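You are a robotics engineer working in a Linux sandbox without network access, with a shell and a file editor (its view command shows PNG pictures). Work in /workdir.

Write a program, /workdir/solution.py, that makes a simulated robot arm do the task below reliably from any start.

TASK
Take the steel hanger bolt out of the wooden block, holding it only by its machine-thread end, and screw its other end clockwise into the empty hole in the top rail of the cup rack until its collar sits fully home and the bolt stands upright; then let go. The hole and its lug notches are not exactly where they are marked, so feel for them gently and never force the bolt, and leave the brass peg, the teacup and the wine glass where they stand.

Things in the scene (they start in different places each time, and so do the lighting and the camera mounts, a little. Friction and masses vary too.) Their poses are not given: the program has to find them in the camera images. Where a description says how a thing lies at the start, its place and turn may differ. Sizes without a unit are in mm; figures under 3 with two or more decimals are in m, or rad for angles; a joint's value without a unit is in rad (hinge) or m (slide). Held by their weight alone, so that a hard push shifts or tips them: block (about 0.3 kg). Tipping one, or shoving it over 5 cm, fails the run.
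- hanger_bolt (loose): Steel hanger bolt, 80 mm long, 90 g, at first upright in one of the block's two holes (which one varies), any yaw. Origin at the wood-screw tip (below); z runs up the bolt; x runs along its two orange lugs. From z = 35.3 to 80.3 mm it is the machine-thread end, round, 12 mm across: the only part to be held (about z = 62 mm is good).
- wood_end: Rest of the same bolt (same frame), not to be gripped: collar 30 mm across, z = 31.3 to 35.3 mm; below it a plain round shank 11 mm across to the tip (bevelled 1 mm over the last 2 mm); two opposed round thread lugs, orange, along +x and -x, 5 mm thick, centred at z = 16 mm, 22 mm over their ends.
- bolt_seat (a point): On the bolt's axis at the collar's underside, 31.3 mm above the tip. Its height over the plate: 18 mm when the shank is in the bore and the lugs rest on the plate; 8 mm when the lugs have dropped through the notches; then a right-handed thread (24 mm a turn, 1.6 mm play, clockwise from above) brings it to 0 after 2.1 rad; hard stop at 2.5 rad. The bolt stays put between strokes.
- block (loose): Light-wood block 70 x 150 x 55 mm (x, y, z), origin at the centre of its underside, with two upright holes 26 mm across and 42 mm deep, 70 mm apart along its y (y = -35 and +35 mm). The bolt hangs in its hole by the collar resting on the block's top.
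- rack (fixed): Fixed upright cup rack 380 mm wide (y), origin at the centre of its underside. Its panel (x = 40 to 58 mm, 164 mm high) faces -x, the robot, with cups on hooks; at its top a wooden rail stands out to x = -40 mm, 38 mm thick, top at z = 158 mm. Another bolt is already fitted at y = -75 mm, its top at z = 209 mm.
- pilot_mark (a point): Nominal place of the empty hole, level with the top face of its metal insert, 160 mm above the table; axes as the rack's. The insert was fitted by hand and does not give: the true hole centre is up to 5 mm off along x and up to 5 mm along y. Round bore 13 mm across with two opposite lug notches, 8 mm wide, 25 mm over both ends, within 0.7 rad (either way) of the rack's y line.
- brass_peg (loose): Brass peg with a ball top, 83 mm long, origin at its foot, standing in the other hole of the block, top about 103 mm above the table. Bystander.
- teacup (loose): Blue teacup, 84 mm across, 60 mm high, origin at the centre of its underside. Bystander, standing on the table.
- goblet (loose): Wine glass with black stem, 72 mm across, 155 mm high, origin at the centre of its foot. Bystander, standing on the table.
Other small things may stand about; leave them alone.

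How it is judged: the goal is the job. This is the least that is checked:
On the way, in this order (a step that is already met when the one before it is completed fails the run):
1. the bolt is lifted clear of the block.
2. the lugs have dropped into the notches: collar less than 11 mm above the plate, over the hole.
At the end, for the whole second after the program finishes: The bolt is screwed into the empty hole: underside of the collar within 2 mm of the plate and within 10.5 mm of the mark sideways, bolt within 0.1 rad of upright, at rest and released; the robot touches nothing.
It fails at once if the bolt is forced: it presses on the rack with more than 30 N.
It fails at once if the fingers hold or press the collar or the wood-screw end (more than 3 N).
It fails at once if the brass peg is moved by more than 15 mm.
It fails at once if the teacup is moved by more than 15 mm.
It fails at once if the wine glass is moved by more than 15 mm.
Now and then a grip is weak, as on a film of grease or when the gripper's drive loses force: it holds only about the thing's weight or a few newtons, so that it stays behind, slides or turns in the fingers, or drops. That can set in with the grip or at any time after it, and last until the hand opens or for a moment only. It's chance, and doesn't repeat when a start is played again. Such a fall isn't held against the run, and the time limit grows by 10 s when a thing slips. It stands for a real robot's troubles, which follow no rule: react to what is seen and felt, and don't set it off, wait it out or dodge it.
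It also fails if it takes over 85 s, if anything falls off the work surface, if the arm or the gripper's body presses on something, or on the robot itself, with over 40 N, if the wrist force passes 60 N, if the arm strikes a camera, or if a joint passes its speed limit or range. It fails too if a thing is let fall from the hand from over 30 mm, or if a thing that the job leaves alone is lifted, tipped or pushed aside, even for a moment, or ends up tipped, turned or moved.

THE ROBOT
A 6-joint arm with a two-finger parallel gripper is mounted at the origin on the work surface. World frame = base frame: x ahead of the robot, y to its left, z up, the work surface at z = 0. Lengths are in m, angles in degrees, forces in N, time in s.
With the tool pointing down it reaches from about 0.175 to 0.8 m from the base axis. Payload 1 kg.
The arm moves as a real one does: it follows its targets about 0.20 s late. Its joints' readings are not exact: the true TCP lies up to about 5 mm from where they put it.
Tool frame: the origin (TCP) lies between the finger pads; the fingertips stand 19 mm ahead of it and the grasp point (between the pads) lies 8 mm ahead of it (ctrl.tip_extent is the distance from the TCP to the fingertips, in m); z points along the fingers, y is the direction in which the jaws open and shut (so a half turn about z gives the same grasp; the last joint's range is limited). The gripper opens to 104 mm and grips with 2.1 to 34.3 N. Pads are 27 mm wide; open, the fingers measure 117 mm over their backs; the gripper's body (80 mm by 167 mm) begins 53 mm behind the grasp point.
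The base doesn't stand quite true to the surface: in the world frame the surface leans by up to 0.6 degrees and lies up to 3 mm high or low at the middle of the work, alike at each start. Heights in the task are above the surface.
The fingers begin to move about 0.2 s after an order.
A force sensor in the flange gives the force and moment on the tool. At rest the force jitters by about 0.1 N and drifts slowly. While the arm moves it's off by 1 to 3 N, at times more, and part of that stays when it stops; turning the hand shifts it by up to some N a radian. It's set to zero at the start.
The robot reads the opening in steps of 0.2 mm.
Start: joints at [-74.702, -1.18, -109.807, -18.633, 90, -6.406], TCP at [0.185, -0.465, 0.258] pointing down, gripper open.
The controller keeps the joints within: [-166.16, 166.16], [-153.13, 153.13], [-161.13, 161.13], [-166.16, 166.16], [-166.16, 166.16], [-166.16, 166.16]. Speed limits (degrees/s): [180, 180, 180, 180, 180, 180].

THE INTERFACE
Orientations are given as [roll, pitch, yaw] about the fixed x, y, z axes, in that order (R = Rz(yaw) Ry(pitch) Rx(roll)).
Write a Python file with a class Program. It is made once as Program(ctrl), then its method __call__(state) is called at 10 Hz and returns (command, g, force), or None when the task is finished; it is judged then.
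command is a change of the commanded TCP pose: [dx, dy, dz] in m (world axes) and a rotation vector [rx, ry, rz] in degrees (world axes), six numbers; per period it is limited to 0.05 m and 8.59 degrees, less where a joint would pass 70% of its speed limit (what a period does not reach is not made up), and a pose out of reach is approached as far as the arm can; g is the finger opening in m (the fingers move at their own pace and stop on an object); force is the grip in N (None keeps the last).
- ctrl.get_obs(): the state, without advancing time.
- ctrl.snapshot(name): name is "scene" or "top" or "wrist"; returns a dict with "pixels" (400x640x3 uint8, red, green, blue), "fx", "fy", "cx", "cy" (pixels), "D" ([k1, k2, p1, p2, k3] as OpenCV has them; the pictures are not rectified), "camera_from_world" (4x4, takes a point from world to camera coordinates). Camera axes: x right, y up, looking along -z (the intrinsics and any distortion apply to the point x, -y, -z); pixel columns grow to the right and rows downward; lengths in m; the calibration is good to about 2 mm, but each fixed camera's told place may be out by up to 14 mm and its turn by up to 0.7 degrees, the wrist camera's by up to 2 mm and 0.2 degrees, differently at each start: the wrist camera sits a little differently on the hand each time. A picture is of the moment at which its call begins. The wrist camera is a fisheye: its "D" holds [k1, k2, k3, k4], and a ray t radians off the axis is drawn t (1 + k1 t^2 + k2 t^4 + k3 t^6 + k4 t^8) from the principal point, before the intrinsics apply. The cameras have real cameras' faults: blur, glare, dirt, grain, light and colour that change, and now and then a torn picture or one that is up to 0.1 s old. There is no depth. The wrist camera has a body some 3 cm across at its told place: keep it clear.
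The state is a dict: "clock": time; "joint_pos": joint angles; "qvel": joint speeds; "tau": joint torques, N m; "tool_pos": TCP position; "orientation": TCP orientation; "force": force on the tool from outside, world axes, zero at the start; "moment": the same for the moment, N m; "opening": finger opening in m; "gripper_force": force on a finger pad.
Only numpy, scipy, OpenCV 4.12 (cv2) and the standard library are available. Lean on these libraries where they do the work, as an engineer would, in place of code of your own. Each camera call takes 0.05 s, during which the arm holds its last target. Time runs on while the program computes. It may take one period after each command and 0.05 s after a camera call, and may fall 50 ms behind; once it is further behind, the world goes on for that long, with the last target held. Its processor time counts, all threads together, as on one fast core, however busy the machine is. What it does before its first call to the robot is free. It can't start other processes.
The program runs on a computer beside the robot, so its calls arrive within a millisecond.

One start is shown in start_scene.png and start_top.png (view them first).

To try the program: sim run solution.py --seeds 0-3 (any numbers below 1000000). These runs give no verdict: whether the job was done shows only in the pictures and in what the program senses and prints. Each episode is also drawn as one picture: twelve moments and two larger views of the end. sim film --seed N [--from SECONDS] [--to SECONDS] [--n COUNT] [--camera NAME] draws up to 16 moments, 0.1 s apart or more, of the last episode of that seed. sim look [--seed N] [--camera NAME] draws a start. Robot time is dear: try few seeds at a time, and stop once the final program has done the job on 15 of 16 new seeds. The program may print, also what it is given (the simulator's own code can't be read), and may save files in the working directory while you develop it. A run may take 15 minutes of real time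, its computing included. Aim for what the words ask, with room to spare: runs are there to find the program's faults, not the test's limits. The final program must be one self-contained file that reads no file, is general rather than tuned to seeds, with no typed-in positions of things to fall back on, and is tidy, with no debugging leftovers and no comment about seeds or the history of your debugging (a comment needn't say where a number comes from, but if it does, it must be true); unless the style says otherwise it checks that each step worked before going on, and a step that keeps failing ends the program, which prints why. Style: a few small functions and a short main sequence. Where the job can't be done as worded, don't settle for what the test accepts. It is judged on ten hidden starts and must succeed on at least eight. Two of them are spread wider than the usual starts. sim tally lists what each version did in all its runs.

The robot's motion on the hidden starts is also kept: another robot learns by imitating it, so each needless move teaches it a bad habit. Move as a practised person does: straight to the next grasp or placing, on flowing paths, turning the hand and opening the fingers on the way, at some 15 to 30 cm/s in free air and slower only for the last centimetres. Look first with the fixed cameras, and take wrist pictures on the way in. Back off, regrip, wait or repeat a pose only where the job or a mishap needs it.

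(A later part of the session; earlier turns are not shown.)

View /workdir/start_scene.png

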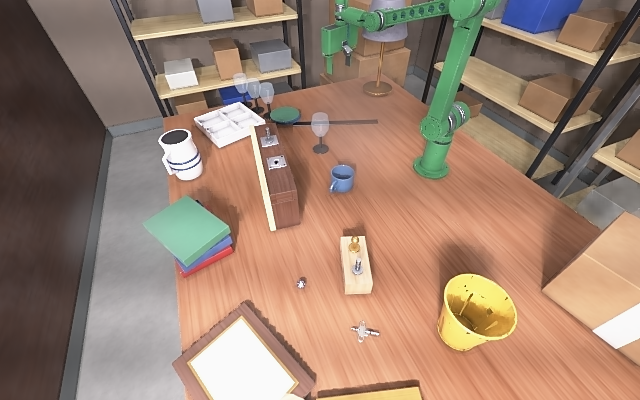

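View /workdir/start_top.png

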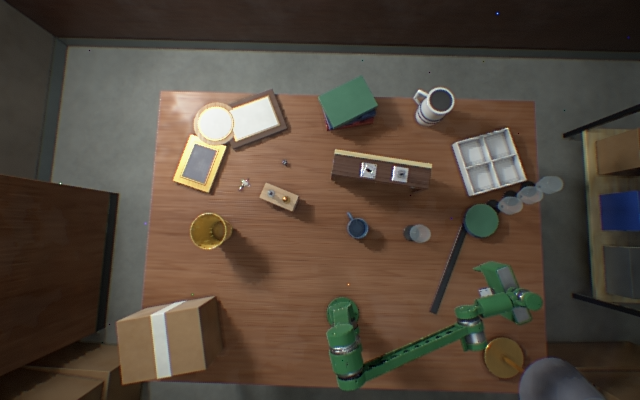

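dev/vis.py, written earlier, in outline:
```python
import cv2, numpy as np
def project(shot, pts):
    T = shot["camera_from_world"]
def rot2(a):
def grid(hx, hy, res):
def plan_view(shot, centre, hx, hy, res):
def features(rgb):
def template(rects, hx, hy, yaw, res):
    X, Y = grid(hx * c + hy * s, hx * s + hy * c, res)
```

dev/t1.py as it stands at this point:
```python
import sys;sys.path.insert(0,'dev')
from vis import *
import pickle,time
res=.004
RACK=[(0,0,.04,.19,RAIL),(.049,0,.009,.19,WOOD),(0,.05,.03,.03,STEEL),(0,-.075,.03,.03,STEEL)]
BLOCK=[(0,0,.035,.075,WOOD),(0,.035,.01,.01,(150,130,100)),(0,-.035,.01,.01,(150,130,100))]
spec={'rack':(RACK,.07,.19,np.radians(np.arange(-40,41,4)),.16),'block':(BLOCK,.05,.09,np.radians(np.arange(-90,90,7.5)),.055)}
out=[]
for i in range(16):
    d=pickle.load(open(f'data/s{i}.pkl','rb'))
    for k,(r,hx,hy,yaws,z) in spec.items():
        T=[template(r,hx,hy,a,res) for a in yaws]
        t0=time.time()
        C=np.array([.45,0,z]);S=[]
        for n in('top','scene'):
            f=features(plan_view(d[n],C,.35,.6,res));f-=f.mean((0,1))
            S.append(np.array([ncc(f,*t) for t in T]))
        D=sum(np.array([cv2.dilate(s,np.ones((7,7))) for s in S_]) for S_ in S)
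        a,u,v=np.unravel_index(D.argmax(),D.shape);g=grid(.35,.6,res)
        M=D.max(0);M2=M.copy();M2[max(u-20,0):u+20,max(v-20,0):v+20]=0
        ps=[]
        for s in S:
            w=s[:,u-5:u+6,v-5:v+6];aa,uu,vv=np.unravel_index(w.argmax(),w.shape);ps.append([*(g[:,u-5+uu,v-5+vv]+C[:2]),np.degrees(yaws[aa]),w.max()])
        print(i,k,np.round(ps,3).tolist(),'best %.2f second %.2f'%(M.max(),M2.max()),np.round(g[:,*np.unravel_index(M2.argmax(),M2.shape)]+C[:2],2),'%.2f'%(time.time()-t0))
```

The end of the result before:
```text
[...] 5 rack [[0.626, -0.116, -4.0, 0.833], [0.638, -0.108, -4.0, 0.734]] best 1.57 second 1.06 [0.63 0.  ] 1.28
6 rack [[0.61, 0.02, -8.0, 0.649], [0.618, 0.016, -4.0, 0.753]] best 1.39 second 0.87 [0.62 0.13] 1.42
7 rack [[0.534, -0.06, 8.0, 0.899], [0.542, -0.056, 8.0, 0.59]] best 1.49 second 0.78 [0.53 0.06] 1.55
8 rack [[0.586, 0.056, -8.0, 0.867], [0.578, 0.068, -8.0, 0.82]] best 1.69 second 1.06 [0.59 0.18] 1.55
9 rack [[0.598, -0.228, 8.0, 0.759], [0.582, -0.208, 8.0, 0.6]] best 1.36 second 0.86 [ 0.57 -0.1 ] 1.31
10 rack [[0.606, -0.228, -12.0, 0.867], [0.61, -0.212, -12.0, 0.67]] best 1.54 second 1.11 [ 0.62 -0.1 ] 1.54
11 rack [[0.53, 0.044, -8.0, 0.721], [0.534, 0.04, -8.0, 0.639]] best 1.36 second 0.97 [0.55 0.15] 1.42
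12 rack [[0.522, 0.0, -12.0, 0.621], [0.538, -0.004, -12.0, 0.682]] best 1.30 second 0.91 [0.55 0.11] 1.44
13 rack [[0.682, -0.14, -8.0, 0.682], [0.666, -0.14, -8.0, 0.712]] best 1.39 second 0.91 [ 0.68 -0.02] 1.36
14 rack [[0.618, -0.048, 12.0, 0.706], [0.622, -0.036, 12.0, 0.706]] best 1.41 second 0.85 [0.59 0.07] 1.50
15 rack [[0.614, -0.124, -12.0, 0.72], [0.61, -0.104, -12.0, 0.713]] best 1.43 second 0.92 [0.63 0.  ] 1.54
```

```bash
cd /workdir; cat >> dev/vis.py <<'E'

def paint(rects, hx, hy, res):
    x, y = grid(hx, hy, res / 3)
    img = np.full(x.shape + (3,), TABLE, np.float32)
    for cx, cy, ax, ay, col in rects:
        img[(abs(x - cx) <= ax) & (abs(y - cy) <= ay)] = col
    return features(cv2.resize(img, grid(hx, hy, res)[0].shape[::-1], interpolation=cv2.INTER_AREA))
def match_turned(view, templ, yaws):
    h, w = view.shape[:2]
    th, tw = templ.shape[:2]
    out = []
    for yaw in yaws:
        c, s = abs(np.cos(yaw)), abs(np.sin(yaw))
        size = np.array([w * c + h * s, w * s + h * c]).astype(int)
        R = rot2(-yaw)
        M = np.c_[R, np.array([w - 1, h - 1]) / 2 - R @ (size - 1) / 2]
        turned = cv2.warpAffine(view, M, size, flags=cv2.INTER_LINEAR | cv2.WARP_INVERSE_MAP, borderMode=cv2.BORDER_REFLECT)
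        score = cv2.matchTemplate(turned, templ, cv2.TM_CCOEFF_NORMED)
        M[:, 2] += R @ [(tw - 1) / 2, (th - 1) / 2]
        out.append(cv2.warpAffine(score, M, (w, h)))
    return np.array(out)
RACK=([(0,0,.04,.19,RAIL),(.049,0,.009,.19,WOOD),(0,.05,.03,.03,STEEL),(0,-.075,.03,.03,STEEL)],.07,.19,np.radians(np.arange(-36,37,6)),.16)
BLOCK=([(0,0,.035,.075,WOOD),(0,.035,.01,.01,(150,130,100)),(0,-.035,.01,.01,(150,130,100))],.049,.091,np.radians(np.arange(-90,90,12)),.055)
def survey(shots, model):
    rects,hx,hy,yaws,z=model
    res=.007
    C=np.array([.48,0,z])
    t=paint(rects,hx,hy,res)
    S=[match_turned(features(plan_view(s,C,.35,.58,res)),t,yaws) for s in shots]
    D=sum(np.array([cv2.dilate(s,np.ones((5,5))) for s in S_]) for S_ in S)
    g=grid(.35,.58,res)+C[:2,None,None]
    r=np.hypot(*g);D*=(r>.2)&(r<.8)&(g[0]>.17)
    a,u,v=np.unravel_index(D.argmax(),D.shape)
    M=D.max(0);M2=M.copy();M2[max(u-12,0):u+12,max(v-12,0):v+12]=0
    ps=[]
    for s in S:
        w=s[:,u-3:u+4,v-3:v+4];aa,uu,vv=np.unravel_index(w.argmax(),w.shape);ps.append([*(g[:,u-3+uu,v-3+vv]),yaws[aa],w.max()])
    return np.array(ps),M.max(),M2.max(),g[:,*np.unravel_index(M2.argmax(),M2.shape)]
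E
cat > dev/t1.py <<'E'
import sys;sys.path.insert(0,'dev')
from vis import *
import pickle,time
for m in BLOCK,RACK:
  for i in range(16):
    d=pickle.load(open(f'data/s{i}.pkl','rb'));t0=time.time()
    ps,a,b,c=survey([d['top'],d['scene']],m);ps[:,2]*=57.3
    print(i,ps.round(3).tolist(),'%.2f %.2f'%(a,b),c.round(2),'%.2f'%(time.time()-t0))
E
python3 dev/t1.py
```

```text
0 [[0.41, 0.182, 18.001, 0.703], [0.382, 0.189, 18.001, 0.576]] 1.28 1.00 [ 0.65 -0.28] 0.41
1 [[0.438, 0.378, -18.001, 0.725], [0.438, 0.392, -6.0, 0.7]] 1.42 1.01 [ 0.43 -0.3 ] 0.36
2 [[0.445, 0.329, 18.001, 0.66], [0.431, 0.35, 18.001, 0.689]] 1.35 0.95 [ 0.38 -0.23] 0.36
3 [[0.312, 0.308, 30.002, 0.809], [0.347, 0.315, 42.003, 0.664]] 1.43 1.00 [ 0.42 -0.52] 0.34
4 [[0.494, 0.308, 6.0, 0.619], [0.487, 0.308, 6.0, 0.718]] 1.34 1.00 [ 0.2  -0.04] 0.29
5 [[0.354, 0.252, 6.0, 0.727], [0.361, 0.266, 6.0, 0.597]] 1.32 0.92 [ 0.42 -0.54] 0.31
6 [[0.382, 0.294, 6.0, 0.685], [0.382, 0.294, 6.0, 0.689]] 1.37 0.95 [ 0.42 -0.58] 0.35
7 [[0.459, 0.308, -30.002, 0.737], [0.473, 0.322, -30.002, 0.641]] 1.38 1.01 [ 0.54 -0.14] 0.34
8 [[0.473, 0.21, -18.001, 0.69], [0.466, 0.224, -18.001, 0.547]] 1.24 0.97 [ 0.3  -0.32] 0.35
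9 [[0.48, 0.224, 6.0, 0.766], [0.459, 0.231, 6.0, 0.742]] 1.51 0.94 [0.59 0.5 ] 0.33
10 [[0.375, 0.343, 30.002, 0.765], [0.375, 0.357, 30.002, 0.721]] 1.49 0.91 [ 0.4  -0.52] 0.36
11 [[0.438, 0.371, -30.002, 0.75], [0.438, 0.364, -30.002, 0.752]] 1.50 1.04 [0.35 0.47] 0.99
12 [[0.361, 0.21, -6.0, 0.634], [0.375, 0.21, -6.0, 0.655]] 1.29 1.02 [0.36 0.28] 0.35
13 [[0.41, 0.357, -6.0, 0.551], [0.396, 0.35, -6.0, 0.753]] 1.30 0.96 [ 0.56 -0.55] 0.36
14 [[0.543, 0.336, 30.002, 0.639], [0.543, 0.336, 30.002, 0.748]] 1.39 1.00 [0.63 0.01] 0.32
15 [[0.445, 0.161, -18.001, 0.719], [0.452, 0.189, -18.001, 0.615]] 1.33 1.03 [0.33 0.27] 0.26
0 [[0.655, -0.182, -12.001, 0.841], [0.641, -0.175, -12.001, 0.666]] 1.51 0.89 [ 0.67 -0.07] 0.50
1 [[0.634, -0.203, 0.0, 0.802], [0.641, -0.175, 6.0, 0.592]] 1.39 1.08 [ 0.63 -0.06] 0.26
2 [[0.606, -0.126, -12.001, 0.868], [0.599, -0.084, -12.001, 0.717]] 1.53 1.05 [0.62 0.01] 0.26
3 [[0.648, 0.091, 12.001, 0.685], [0.669, 0.084, 12.001, 0.702]] 1.39 0.91 [0.64 0.2 ] 0.27
4 [[0.641, -0.161, -12.001, 0.853], [0.655, -0.161, -12.001, 0.701]] 1.55 0.86 [ 0.66 -0.05] 0.25
5 [[0.62, -0.119, -6.0, 0.819], [0.641, -0.105, 0.0, 0.703]] 1.51 1.01 [0.63 0.  ] 0.24
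6 [[0.606, 0.021, -6.0, 0.661], [0.62, 0.021, -6.0, 0.769]] 1.43 0.87 [0.62 0.13] 0.23
7 [[0.536, -0.063, 6.0, 0.88], [0.55, -0.056, 0.0, 0.564]] 1.44 0.84 [0.54 0.06] 0.26
8 [[0.585, 0.056, -6.0, 0.888], [0.578, 0.07, -6.0, 0.82]] 1.71 1.06 [0.58 0.18] 0.24
9 [[0.599, -0.231, 6.0, 0.756], [0.585, -0.203, 6.0, 0.561]] 1.32 0.91 [ 0.58 -0.1 ] 0.21
10 [[0.606, -0.231, -12.001, 0.871], [0.606, -0.21, -12.001, 0.637]] 1.51 1.07 [ 0.62 -0.1 ] 0.25
11 [[0.529, 0.042, -12.001, 0.714], [0.536, 0.042, -12.001, 0.634]] 1.35 0.97 [0.54 0.15] 0.24
12 [[0.522, 0.0, -12.001, 0.642], [0.543, 0.0, -12.001, 0.644]] 1.29 0.87 [0.56 0.11] 0.22
13 [[0.683, -0.14, -6.0, 0.732], [0.662, -0.14, -6.0, 0.708]] 1.44 0.89 [ 0.68 -0.02] 0.37
14 [[0.62, -0.049, 12.001, 0.711], [0.62, -0.035, 12.001, 0.685]] 1.40 0.89 [0.6  0.07] 0.44
15 [[0.613, -0.119, -12.001, 0.736], [0.606, -0.098, -12.001, 0.706]] 1.44 0.91 [0.63 0.  ] 0.25
```

```bash
cd /workdir; cat dev/vis.py > dev/fly.py; cat >> dev/fly.py <<'E'
import pickle,time
from scipy.spatial.transform import Rotation as Rot
class Program:
    def __init__(s,ctrl):
        s.c=ctrl; s.gen=s.main(); s.log=[]; s.g=.104
    def __call__(s,st):
        s.st=st
        r=next(s.gen,None)
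        s.log.append(dict(st=st,cmd=s.p.copy(),yaw=s.yaw,w=s.c.snapshot('wrist')))
        s.log[-1]['st2']=s.c.get_obs()
        if r is None: pickle.dump((s.info,s.log),open('/workdir/data/f%d.pkl'%time.time_ns(),'wb'))
        return r
    def go(s,goal,yaw,vmax=.28,blend=0):
        while True:
            d=goal-s.p;n=np.linalg.norm(d);dy=yaw-s.yaw
            if n<=blend or(n<1e-4 and abs(dy)<.1):return
            v=d/max(n,1e-9)*min(vmax,np.sqrt(2*.4*n),n/.15 if n>.002 else n/.1)
            dv=v-s.v;s.v=s.v+dv*min(1,.07/max(np.linalg.norm(dv),1e-9))
            w=np.clip(dy*min(1,1.5*np.linalg.norm(s.v)*.1/max(n,1e-4)) if n>1e-3 else dy,-7,7)
            s.p=s.p+s.v*.1;s.yaw+=w
            yield [*(s.v*.1),0,0,w],s.g,None
    def wait(s,n):
        for i in range(n): yield [0]*6,s.g,None
    def main(s):
        s.p=s.st['tool_pos'].copy();s.yaw=s.st['orientation'][2];s.v=np.zeros(3)
        shots=[s.c.snapshot(n) for n in('top','scene')]
        b=survey(shots,BLOCK)[0].mean(0);r=survey(shots,RACK)[0].mean(0)
        s.info=dict(b=b,r=r,shots=shots);print(b,r,s.c.get_obs()['clock'])
        s.g=.045
        ry=np.degrees(r[2])
        yield from s.go(np.array([.38,-.15,.26]),-40,blend=.12)
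        yield from s.go(np.array([b[0],b[1],.22]),ry,blend=.05)
        yield from s.go(np.array([b[0],b[1],.135]),ry)
        yield from s.wait(8)
        h=r[:2]+rot2(r[2])@[0,.05]
        yield from s.go(np.array([b[0],b[1],.28]),ry,blend=.05)
        yield from s.go(np.array([*h,.28]),ry+90,blend=.02)
        yield from s.go(np.array([*h,.235]),ry+90)
        yield from s.wait(8)
E
sim run dev/fly.py --seeds 0-2; ls data pics
```

```text
seed 0: ran (13.3 s, 0.15 s of it while the program computed)
  peaks (forces smoothed over 0.04 s; joint_speed as a share of its limit): {'wrist_N': 0.77, 'joint_speed': 0.4}
  printed:
    [0.396      0.1855     0.31415927 0.63956803] [ 0.648      -0.1785     -0.20943951  0.75359201] 0.1833
seed 1: ran (13.78 s, 0.18 s of it while the program computed)
  peaks (forces smoothed over 0.04 s; joint_speed as a share of its limit): {'wrist_N': 0.77, 'joint_speed': 0.4}
  printed:
    [0.3295     0.3115     0.62831853 0.73691356] [0.6585     0.0875     0.20943951 0.69329429] 0.2333
seed 2: stopped at 12.99 s: the program stopped with an error, or used up its computing time (12.99 s, 0.09 s of it while the program computed)
  peaks (forces smoothed over 0.04 s; joint_speed as a share of its limit): {'wrist_N': 0.77, 'joint_speed': 0.41}
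  printed:
    Traceback (most recent call last):
      File "/workdir/dev/fly.py", line 93, in __call__
        if r is None: pickle.dump((s.info,s.log),open('/workdir/data/f%d.pkl'%time.time_ns(),'wb'))
                      ~~~~~~~~~~~^^^^^^^^^^^^^^^^^^^^^^^^^^^^^^^^^^^^^^^^^^^^^^^^^^^^^^^^^^^^^^^^^^
    OSError: [Errno 27] File too large
    [0.438      0.3395     0.31415927 0.67434269] [ 0.6025     -0.105      -0.20943951  0.79275605] 0.1917
seed 0 drawn, picture: /workdir/pics/film_19_0.png
seed 1 drawn, picture: /workdir/pics/film_19_1.png
seed 2 drawn, picture: /workdir/pics/film_19_2.png
3 run
data:
f1799216422204372222.pkl
f1799216427533446894.pkl
f1799216428690513925.pkl
s0.pkl
s1.pkl
s10.pkl
s11.pkl
s12.pkl
s13.pkl
s14.pkl
s15.pkl
s2.pkl
s3.pkl
s4.pkl
s5.pkl
s6.pkl
s7.pkl
s8.pkl
s9.pkl

pics:
film_19_0.png
film_19_1.png
film_19_2.png
look_1.png
look_2.png
look_3.png
look_4.png
m.png
o.png
```

```bash
cd /workdir; ls -la data/f*; cat > dev/a1.py <<'E'
import pickle,glob,cv2,numpy as np
np.set_printoptions(precision=4,suppress=True,linewidth=200)
rows=[]
for f in sorted(glob.glob('data/f*')):
    try: info,log=pickle.load(open(f,'rb'))
    except Exception as e: continue
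    if not rows:
      for i,l in enumerate(log):
        s=l['st'];print(i,'%.2f'%s['clock'],l['cmd'],'%.1f'%l['yaw'],s['tool_pos'],s['orientation'].round(2),s['force'].round(2),s['moment'].round(3),s['opening'])
    z=np.array([l['cmd'][2] for l in log]);k=z.argmin()
    idx=[20,k-14,k+5,len(log)-22,len(log)-12,len(log)-1]
    rows+= [np.hstack([log[i]['w']['pixels'][...,::-1] for i in idx[j:j+3]]) for j in(0,3)]
cv2.imwrite('pics/m.png',np.vstack(rows))
E
python3 dev/a1.py
```

View /workdir/pics/m.png

View /workdir/pics/film_19_0.png

```text
-rw-r--r-- 1 agent agent 62320509 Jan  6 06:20 data/f1799216422204372222.pkl
-rw-r--r-- 1 agent agent 64628748 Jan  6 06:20 data/f1799216427533446894.pkl
-rw-r--r-- 1 agent agent 67108864 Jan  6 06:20 data/f1799216428690513925.pkl
0 0.00 [ 0.1881 -0.4566  0.2549] -67.5 [ 0.1843 -0.4626  0.2548] [-179.91    0.49  -68.31] [0. 0. 0.] [-0.    -0.001  0.001] 0.103819
1 0.33 [ 0.1955 -0.4448  0.2551] -65.9 [ 0.1843 -0.4625  0.255 ] [-179.91    0.47  -68.31] [-0.36 -0.37 -0.2 ] [-0.012  0.    -0.005] 0.103819
2 0.48 [ 0.2066 -0.427   0.2554] -63.6 [ 0.1864 -0.4601  0.2569] [-179.93    0.18  -67.88] [-0.13 -0.22 -1.  ] [-0.013  0.027  0.008] 0.09751499999999999
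3 0.63 [ 0.2215 -0.4032  0.2558] -60.5 [ 0.1931 -0.4508  0.2575] [-179.91    0.08  -66.54] [-0.71  0.18 -0.57] [-0.009  0.014 -0.001] 0.058705999999999994
4 0.78 [ 0.2363 -0.3795  0.2562] -57.6 [ 0.2035 -0.4357  0.2582] [-179.95   -0.02  -64.44] [-1.84  0.5   0.13] [0.019 0.025 0.023] 0.045507
5 0.93 [ 0.2512 -0.3558  0.2566] -54.9 [ 0.2174 -0.4146  0.2586] [179.99  -0.02 -61.65] [-1.38 -0.6  -1.53] [-0.011  0.056  0.006] 0.045113
6 1.08 [ 0.266  -0.3321  0.257 ] -52.3 [ 0.2323 -0.3913  0.259 ] [-179.96   -0.03  -58.75] [-1.68  0.74 -0.09] [0.006 0.057 0.004] 0.044916
7 1.23 [ 0.2809 -0.3083  0.2574] -49.9 [ 0.2471 -0.3676  0.2594] [-179.97   -0.03  -55.9 ] [-1.63 -0.09 -0.77] [-0.01   0.064 -0.005] 0.044916
8 1.38 [ 0.2958 -0.2846  0.2578] -47.7 [ 0.2621 -0.3438  0.2598] [-179.9    -0.04  -53.27] [-1.01  1.57 -0.76] [0.033 0.055 0.007] 0.044916
9 1.53 [ 0.3106 -0.2609  0.2582] -45.7 [ 0.2761 -0.3205  0.2602] [-179.92   -0.04  -50.92] [-3.49  0.43 -0.75] [-0.002  0.106  0.021] 0.044916
10 1.68 [ 0.3255 -0.2371  0.2586] -43.8 [ 0.2908 -0.2968  0.2606] [-179.93   -0.04  -48.65] [-2.86 -0.3  -0.38] [-0.004  0.093  0.007] 0.044916
11 1.83 [ 0.334  -0.2111  0.2572] -40.8 [ 0.3061 -0.2726  0.2609] [-179.93   -0.04  -46.47] [-2.83  0.39 -0.43] [0.016 0.101 0.019] 0.044916
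12 1.98 [ 0.3383 -0.1835  0.2546] -37.8 [ 0.3203 -0.2489  0.2613] [179.98  -0.05 -44.47] [-2.3  -0.57 -0.57] [-0.023  0.085  0.016] 0.044916
13 2.13 [ 0.3426 -0.156   0.252 ] -34.9 [ 0.3305 -0.2242  0.2605] [-179.88   -0.05  -42.06] [-2.86  0.14 -0.09] [-0.001  0.089  0.017] 0.044916
14 2.28 [ 0.3469 -0.1284  0.2494] -32.1 [ 0.3378 -0.1961  0.2586] [-179.88   -0.04  -38.96] [-1.69  1.85  0.03] [0.047 0.072 0.01 ] 0.044916
15 2.43 [ 0.3512 -0.1009  0.2468] -29.5 [ 0.3425 -0.1687  0.2562] [-179.87   -0.04  -36.07] [-2.93  0.44 -0.69] [0.054 0.09  0.021] 0.044916
16 2.58 [ 0.3555 -0.0733  0.2442] -27.0 [ 0.3466 -0.1416  0.2536] [-179.88   -0.05  -33.32] [-3.39 -0.06 -0.2 ] [0.018 0.099 0.009] 0.044916
17 2.73 [ 0.3598 -0.0458  0.2417] -24.6 [ 0.351  -0.1136  0.251 ] [-179.84   -0.02  -30.53] [-2.67  0.46 -1.62] [0.08  0.075 0.017] 0.044916
18 2.88 [ 0.3641 -0.0182  0.2391] -22.3 [ 0.3547 -0.0866  0.2482] [179.98   0.02 -27.97] [-3.69 -1.51 -0.06] [-0.021  0.119  0.044] 0.044916
19 3.03 [0.3684 0.0093 0.2365] -20.2 [ 0.3589 -0.0589  0.2456] [-179.99    0.02  -25.53] [-3.37 -1.19  0.71] [-0.019  0.118  0.019] 0.044916
20 3.18 [0.3727 0.0368 0.2339] -18.3 [ 0.363  -0.0325  0.2438] [-179.96   -0.09  -23.37] [-4.85 -1.84 -0.66] [-0.051  0.162  0.02 ] 0.044916
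21 3.33 [0.3771 0.0644 0.2313] -16.5 [ 0.3671 -0.0043  0.2411] [179.96  -0.11 -21.05] [-4.33 -1.48 -0.64] [-0.02   0.153  0.035] 0.044916
22 3.48 [0.3814 0.0919 0.2288] -15.0 [0.3703 0.0235 0.2368] [179.95   0.11 -19.03] [-5.07 -0.35 -0.61] [-0.022  0.175  0.033] 0.044916
23 3.63 [0.3856 0.1191 0.2262] -13.7 [0.3745 0.0504 0.2342] [179.99   0.12 -17.29] [-5.54 -1.77 -1.68] [-0.053  0.164  0.03 ] 0.044916
24 3.78 [0.3892 0.1419 0.2241] -12.8 [0.3785 0.0784 0.2317] [179.97   0.12 -15.56] [-5.16 -1.89  0.42] [-0.047  0.174  0.049] 0.044916
25 3.93 [0.3923 0.1619 0.2156] -12.5 [0.3827 0.105  0.2293] [179.97   0.12 -14.2 ] [-6.4  -0.9  -1.07] [-0.024  0.206  0.047] 0.044916
26 4.08 [0.3948 0.1776 0.2016] -12.3 [0.3862 0.13   0.2269] [-179.95    0.12  -13.08] [-4.83 -2.61 -0.06] [-0.053  0.171  0.036] 0.044916
27 4.23 [0.3963 0.1875 0.1836] -12.2 [0.3896 0.1513 0.2207] [-179.97    0.09  -12.56] [-5.41 -3.02  0.36] [-0.077  0.188  0.031] 0.044916
28 4.38 [0.3968 0.1907 0.1646] -12.1 [0.3928 0.1686 0.2096] [-179.95    0.06  -12.28] [-6.87 -1.26 -0.44] [-0.051  0.211  0.045] 0.044916
29 4.53 [0.3964 0.188  0.1493] -12.0 [0.3959 0.1813 0.1953] [-179.84   -0.09  -12.12] [-5.04 -0.73 -0.24] [-0.037  0.197  0.042] 0.044916
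30 4.68 [0.3961 0.1863 0.1398] -12.0 [0.3968 0.1876 0.1772] [-179.86   -0.06  -11.99] [-5.75 -2.55  0.45] [-0.036  0.177  0.033] 0.044916
31 4.83 [0.396  0.1858 0.1366] -12.0 [0.3967 0.1881 0.1607] [-179.89   -0.04  -11.94] [-5.17 -1.46 -0.5 ] [-0.037  0.175  0.041] 0.044916
32 4.98 [0.396  0.1855 0.135 ] -12.0 [0.3962 0.187  0.1488] [-179.91   -0.03  -11.84] [-5.04 -1.95  0.05] [-0.062  0.187  0.032] 0.044916
33 5.13 [0.396  0.1855 0.135 ] -12.0 [0.3963 0.1853 0.1423] [-179.95   -0.03  -11.89] [-6.05 -1.73 -0.65] [-0.044  0.177  0.04 ] 0.044916
34 5.28 [0.396  0.1855 0.135 ] -12.0 [0.3965 0.1842 0.1392] [-179.97   -0.02  -11.95] [-5.26 -1.72 -0.24] [-0.045  0.186  0.037] 0.044916
35 5.43 [0.396  0.1855 0.135 ] -12.0 [0.3966 0.1837 0.1382] [-179.98   -0.02  -11.99] [-5.39 -1.4  -0.25] [-0.043  0.182  0.051] 0.044916
36 5.58 [0.396  0.1855 0.135 ] -12.0 [0.3966 0.1836 0.1379] [-179.99   -0.02  -12.  ] [-5.39 -1.48 -0.2 ] [-0.026  0.176  0.036] 0.044916
37 5.73 [0.396  0.1855 0.135 ] -12.0 [0.3966 0.1835 0.1378] [-179.99   -0.01  -12.  ] [-5.21 -1.61  0.1 ] [-0.051  0.167  0.052] 0.044916
38 5.88 [0.396  0.1855 0.135 ] -12.0 [0.3966 0.1835 0.1378] [-180.     -0.01  -11.99] [-5.27 -1.46 -0.19] [-0.051  0.183  0.026] 0.044916
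39 6.03 [0.396  0.1855 0.135 ] -12.0 [0.3966 0.1835 0.1377] [-180.     -0.01  -11.99] [-5.21 -1.4  -0.29] [-0.019  0.179  0.027] 0.044916
40 6.18 [0.396  0.1855 0.135 ] -12.0 [0.3966 0.1835 0.1377] [-180.     -0.01  -11.99] [-5.33 -1.41 -0.29] [-0.039  0.156  0.033] 0.044916
41 6.33 [0.396  0.1853 0.1404] -12.0 [0.3966 0.1835 0.1377] [-180.     -0.01  -11.99] [-5.16 -1.43 -0.42] [-0.036  0.178  0.044] 0.044916
42 6.48 [0.3959 0.1852 0.1528] -12.0 [0.3966 0.1835 0.1377] [180.    -0.   -11.99] [-5.26 -1.38 -0.16] [-0.031  0.168  0.03 ] 0.044916
43 6.63 [0.3959 0.1851 0.1722] -12.0 [0.3952 0.183  0.1394] [179.85   0.26 -11.99] [-5.6  -1.08 -0.72] [-0.031  0.186  0.038] 0.044916
44 6.78 [0.396  0.1852 0.1986] -12.0 [0.3959 0.1831 0.15  ] [179.92   0.14 -11.99] [-6.22 -2.   -0.95] [-0.063  0.204  0.054] 0.044916
45 6.93 [0.396  0.1853 0.2242] -12.0 [0.3963 0.1831 0.1665] [179.94   0.09 -11.99] [-5.32 -1.27 -0.52] [-0.052  0.188  0.033] 0.044916
46 7.08 [0.396  0.1854 0.2453] -12.0 [0.3968 0.1832 0.1894] [179.97   0.05 -11.99] [-5.17 -1.2  -0.52] [-0.041  0.185  0.034] 0.044916
47 7.23 [0.3997 0.181  0.2625] -6.0 [0.3971 0.1833 0.2144] [179.99   0.01 -11.99] [-4.99 -0.17 -1.2 ] [-0.044  0.173  0.053] 0.044916
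48 7.38 [0.407  0.1722 0.2757] -0.6 [0.3972 0.1832 0.237 ] [180.     0.   -11.64] [-5.11 -1.31 -0.49] [-0.041  0.182  0.016] 0.044916
49 7.53 [0.4179 0.1592 0.2845] 5.1 [0.3994 0.1804 0.256 ] [-180.    0.   -8.] [-5.36 -0.71 -0.69] [-0.028  0.189  0.046] 0.044916
50 7.68 [0.4322 0.142  0.2889] 11.8 [0.405  0.1736 0.271 ] [-180.      0.     -2.83] [-7.23 -1.73 -0.22] [-0.04   0.225  0.044] 0.044916
51 7.83 [0.4499 0.1209 0.2886] 18.8 [0.4141 0.1626 0.2829] [-179.95   -0.12    2.66] [-6.37 -1.2   0.17] [-0.022  0.229  0.051] 0.044916
52 7.98 [0.4678 0.0993 0.2878] 25.8 [0.4268 0.1473 0.2894] [179.98  -0.14   9.03] [-7.84 -3.25 -0.  ] [-0.082  0.233  0.047] 0.044916
53 8.13 [0.4857 0.0778 0.2871] 32.8 [0.4427 0.128  0.2914] [179.98  -0.1   15.52] [-7.57 -4.13 -0.46] [-0.12   0.226  0.023] 0.044916
54 8.28 [0.5036 0.0563 0.2864] 39.8 [0.46   0.106  0.2912] [179.87   0.01  22.4 ] [-6.64 -3.89 -0.67] [-0.105  0.241  0.073] 0.044916
55 8.43 [0.5215 0.0348 0.2856] 46.4 [0.4776 0.0855 0.2907] [179.98  -0.01  29.46] [-8.06 -5.94 -0.26] [-0.179  0.256  0.067] 0.044916
56 8.58 [0.5394 0.0133 0.2849] 52.6 [0.4955 0.0633 0.2901] [179.88   0.07  36.4 ] [-7.15 -5.72 -1.65] [-0.198  0.252  0.067] 0.044916
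57 8.73 [ 0.5573 -0.0082  0.2842] 58.3 [0.5133 0.0425 0.2894] [179.97   0.02  43.2 ] [-5.77 -5.77  0.02] [-0.199  0.239  0.076] 0.044916
58 8.88 [ 0.5752 -0.0297  0.2834] 63.6 [0.5312 0.0206 0.2888] [179.92   0.09  49.58] [-7.36 -6.73 -1.03] [-0.215  0.251  0.082] 0.044916
59 9.03 [ 0.5931 -0.0512  0.2827] 68.2 [0.5493 0.0001 0.2883] [179.91  -0.01  55.64] [-6.68 -8.69  1.46] [-0.261  0.25   0.111] 0.044916
60 9.18 [ 0.6111 -0.0727  0.2819] 72.2 [ 0.5672 -0.0222  0.2876] [179.92  -0.02  60.99] [-6.7  -8.8   0.16] [-0.272  0.247  0.086] 0.044916
61 9.33 [ 0.6266 -0.0914  0.2813] 75.1 [ 0.5851 -0.043   0.2869] [179.92  -0.02  66.02] [-5.57 -8.39 -1.06] [-0.251  0.217  0.096] 0.044916
62 9.48 [ 0.6394 -0.1067  0.2808] 76.8 [ 0.6029 -0.0651  0.2863] [179.92  -0.01  70.24] [-5.97 -8.53 -0.11] [-0.261  0.196  0.093] 0.044916
63 9.63 [ 0.6492 -0.1186  0.2804] 77.7 [ 0.619  -0.0858  0.2856] [179.92  -0.    73.54] [-5.24 -9.42 -0.09] [-0.296  0.223  0.112] 0.044916
64 9.78 [ 0.657  -0.1279  0.2738] 77.9 [ 0.6326 -0.1037  0.2849] [179.92   0.1   75.78] [-5.76 -9.41 -0.37] [-0.309  0.212  0.104] 0.044916
65 9.93 [ 0.6616 -0.1335  0.2623] 77.9 [ 0.6439 -0.117   0.2843] [179.89   0.03  77.1 ] [-6.62 -9.1  -0.5 ] [-0.313  0.212  0.109] 0.044916
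66 10.08 [ 0.6619 -0.1338  0.2486] 78.0 [ 0.6528 -0.1267  0.2792] [179.98   0.04  77.64] [-5.32 -8.28  0.12] [-0.275  0.19   0.088] 0.044916
67 10.23 [ 0.6596 -0.131   0.2395] 78.0 [ 0.659  -0.1328  0.2694] [-179.97    0.01   77.87] [-5.9  -9.14  0.12] [-0.325  0.166  0.092] 0.044916
68 10.38 [ 0.6588 -0.1301  0.2365] 78.0 [ 0.6622 -0.1352  0.2587] [179.87   0.01  77.97] [-5.54 -9.3  -0.55] [-0.293  0.178  0.087] 0.044916
69 10.53 [ 0.6584 -0.1296  0.235 ] 78.0 [ 0.661  -0.1341  0.2475] [179.98   0.    78.04] [-5.35 -9.94 -0.08] [-0.308  0.209  0.111] 0.044916
70 10.68 [ 0.6584 -0.1296  0.235 ] 78.0 [ 0.6602 -0.1314  0.2418] [179.98   0.    78.15] [-4.58 -9.71  0.45] [-0.306  0.169  0.114] 0.044916
71 10.83 [ 0.6584 -0.1296  0.235 ] 78.0 [ 0.6596 -0.1304  0.239 ] [179.99  -0.02  78.16] [-5.53 -9.49  0.38] [-0.288  0.18   0.106] 0.044916
72 10.98 [ 0.6584 -0.1296  0.235 ] 78.0 [ 0.6594 -0.1303  0.238 ] [179.99  -0.02  78.14] [-4.98 -9.23 -0.32] [-0.288  0.167  0.097] 0.044916
73 11.13 [ 0.6584 -0.1296  0.235 ] 78.0 [ 0.6592 -0.1308  0.2378] [180.    -0.02  78.08] [-5.52 -9.77 -0.48] [-0.302  0.2    0.096] 0.044916
74 11.28 [ 0.6584 -0.1296  0.235 ] 78.0 [ 0.659  -0.1313  0.2377] [-180.     -0.01   78.04] [-5.92 -9.62 -0.83] [-0.315  0.206  0.099] 0.044916
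75 11.43 [ 0.6584 -0.1296  0.235 ] 78.0 [ 0.659  -0.1315  0.2376] [-180.     -0.01   78.02] [-5.85 -9.19 -0.83] [-0.303  0.202  0.112] 0.044916
76 11.58 [ 0.6584 -0.1296  0.235 ] 78.0 [ 0.659  -0.1316  0.2376] [-179.99   -0.01   78.01] [-5.8  -9.36 -0.87] [-0.298  0.193  0.103] 0.044916
77 11.73 [ 0.6584 -0.1296  0.235 ] 78.0 [ 0.659  -0.1316  0.2376] [-179.99   -0.01   78.01] [-5.68 -9.28 -0.8 ] [-0.308  0.209  0.099] 0.044916
78 11.88 [ 0.6584 -0.1296  0.235 ] 78.0 [ 0.659  -0.1316  0.2376] [-179.99   -0.01   78.01] [-5.87 -9.34 -0.79] [-0.296  0.2    0.122] 0.044916
```

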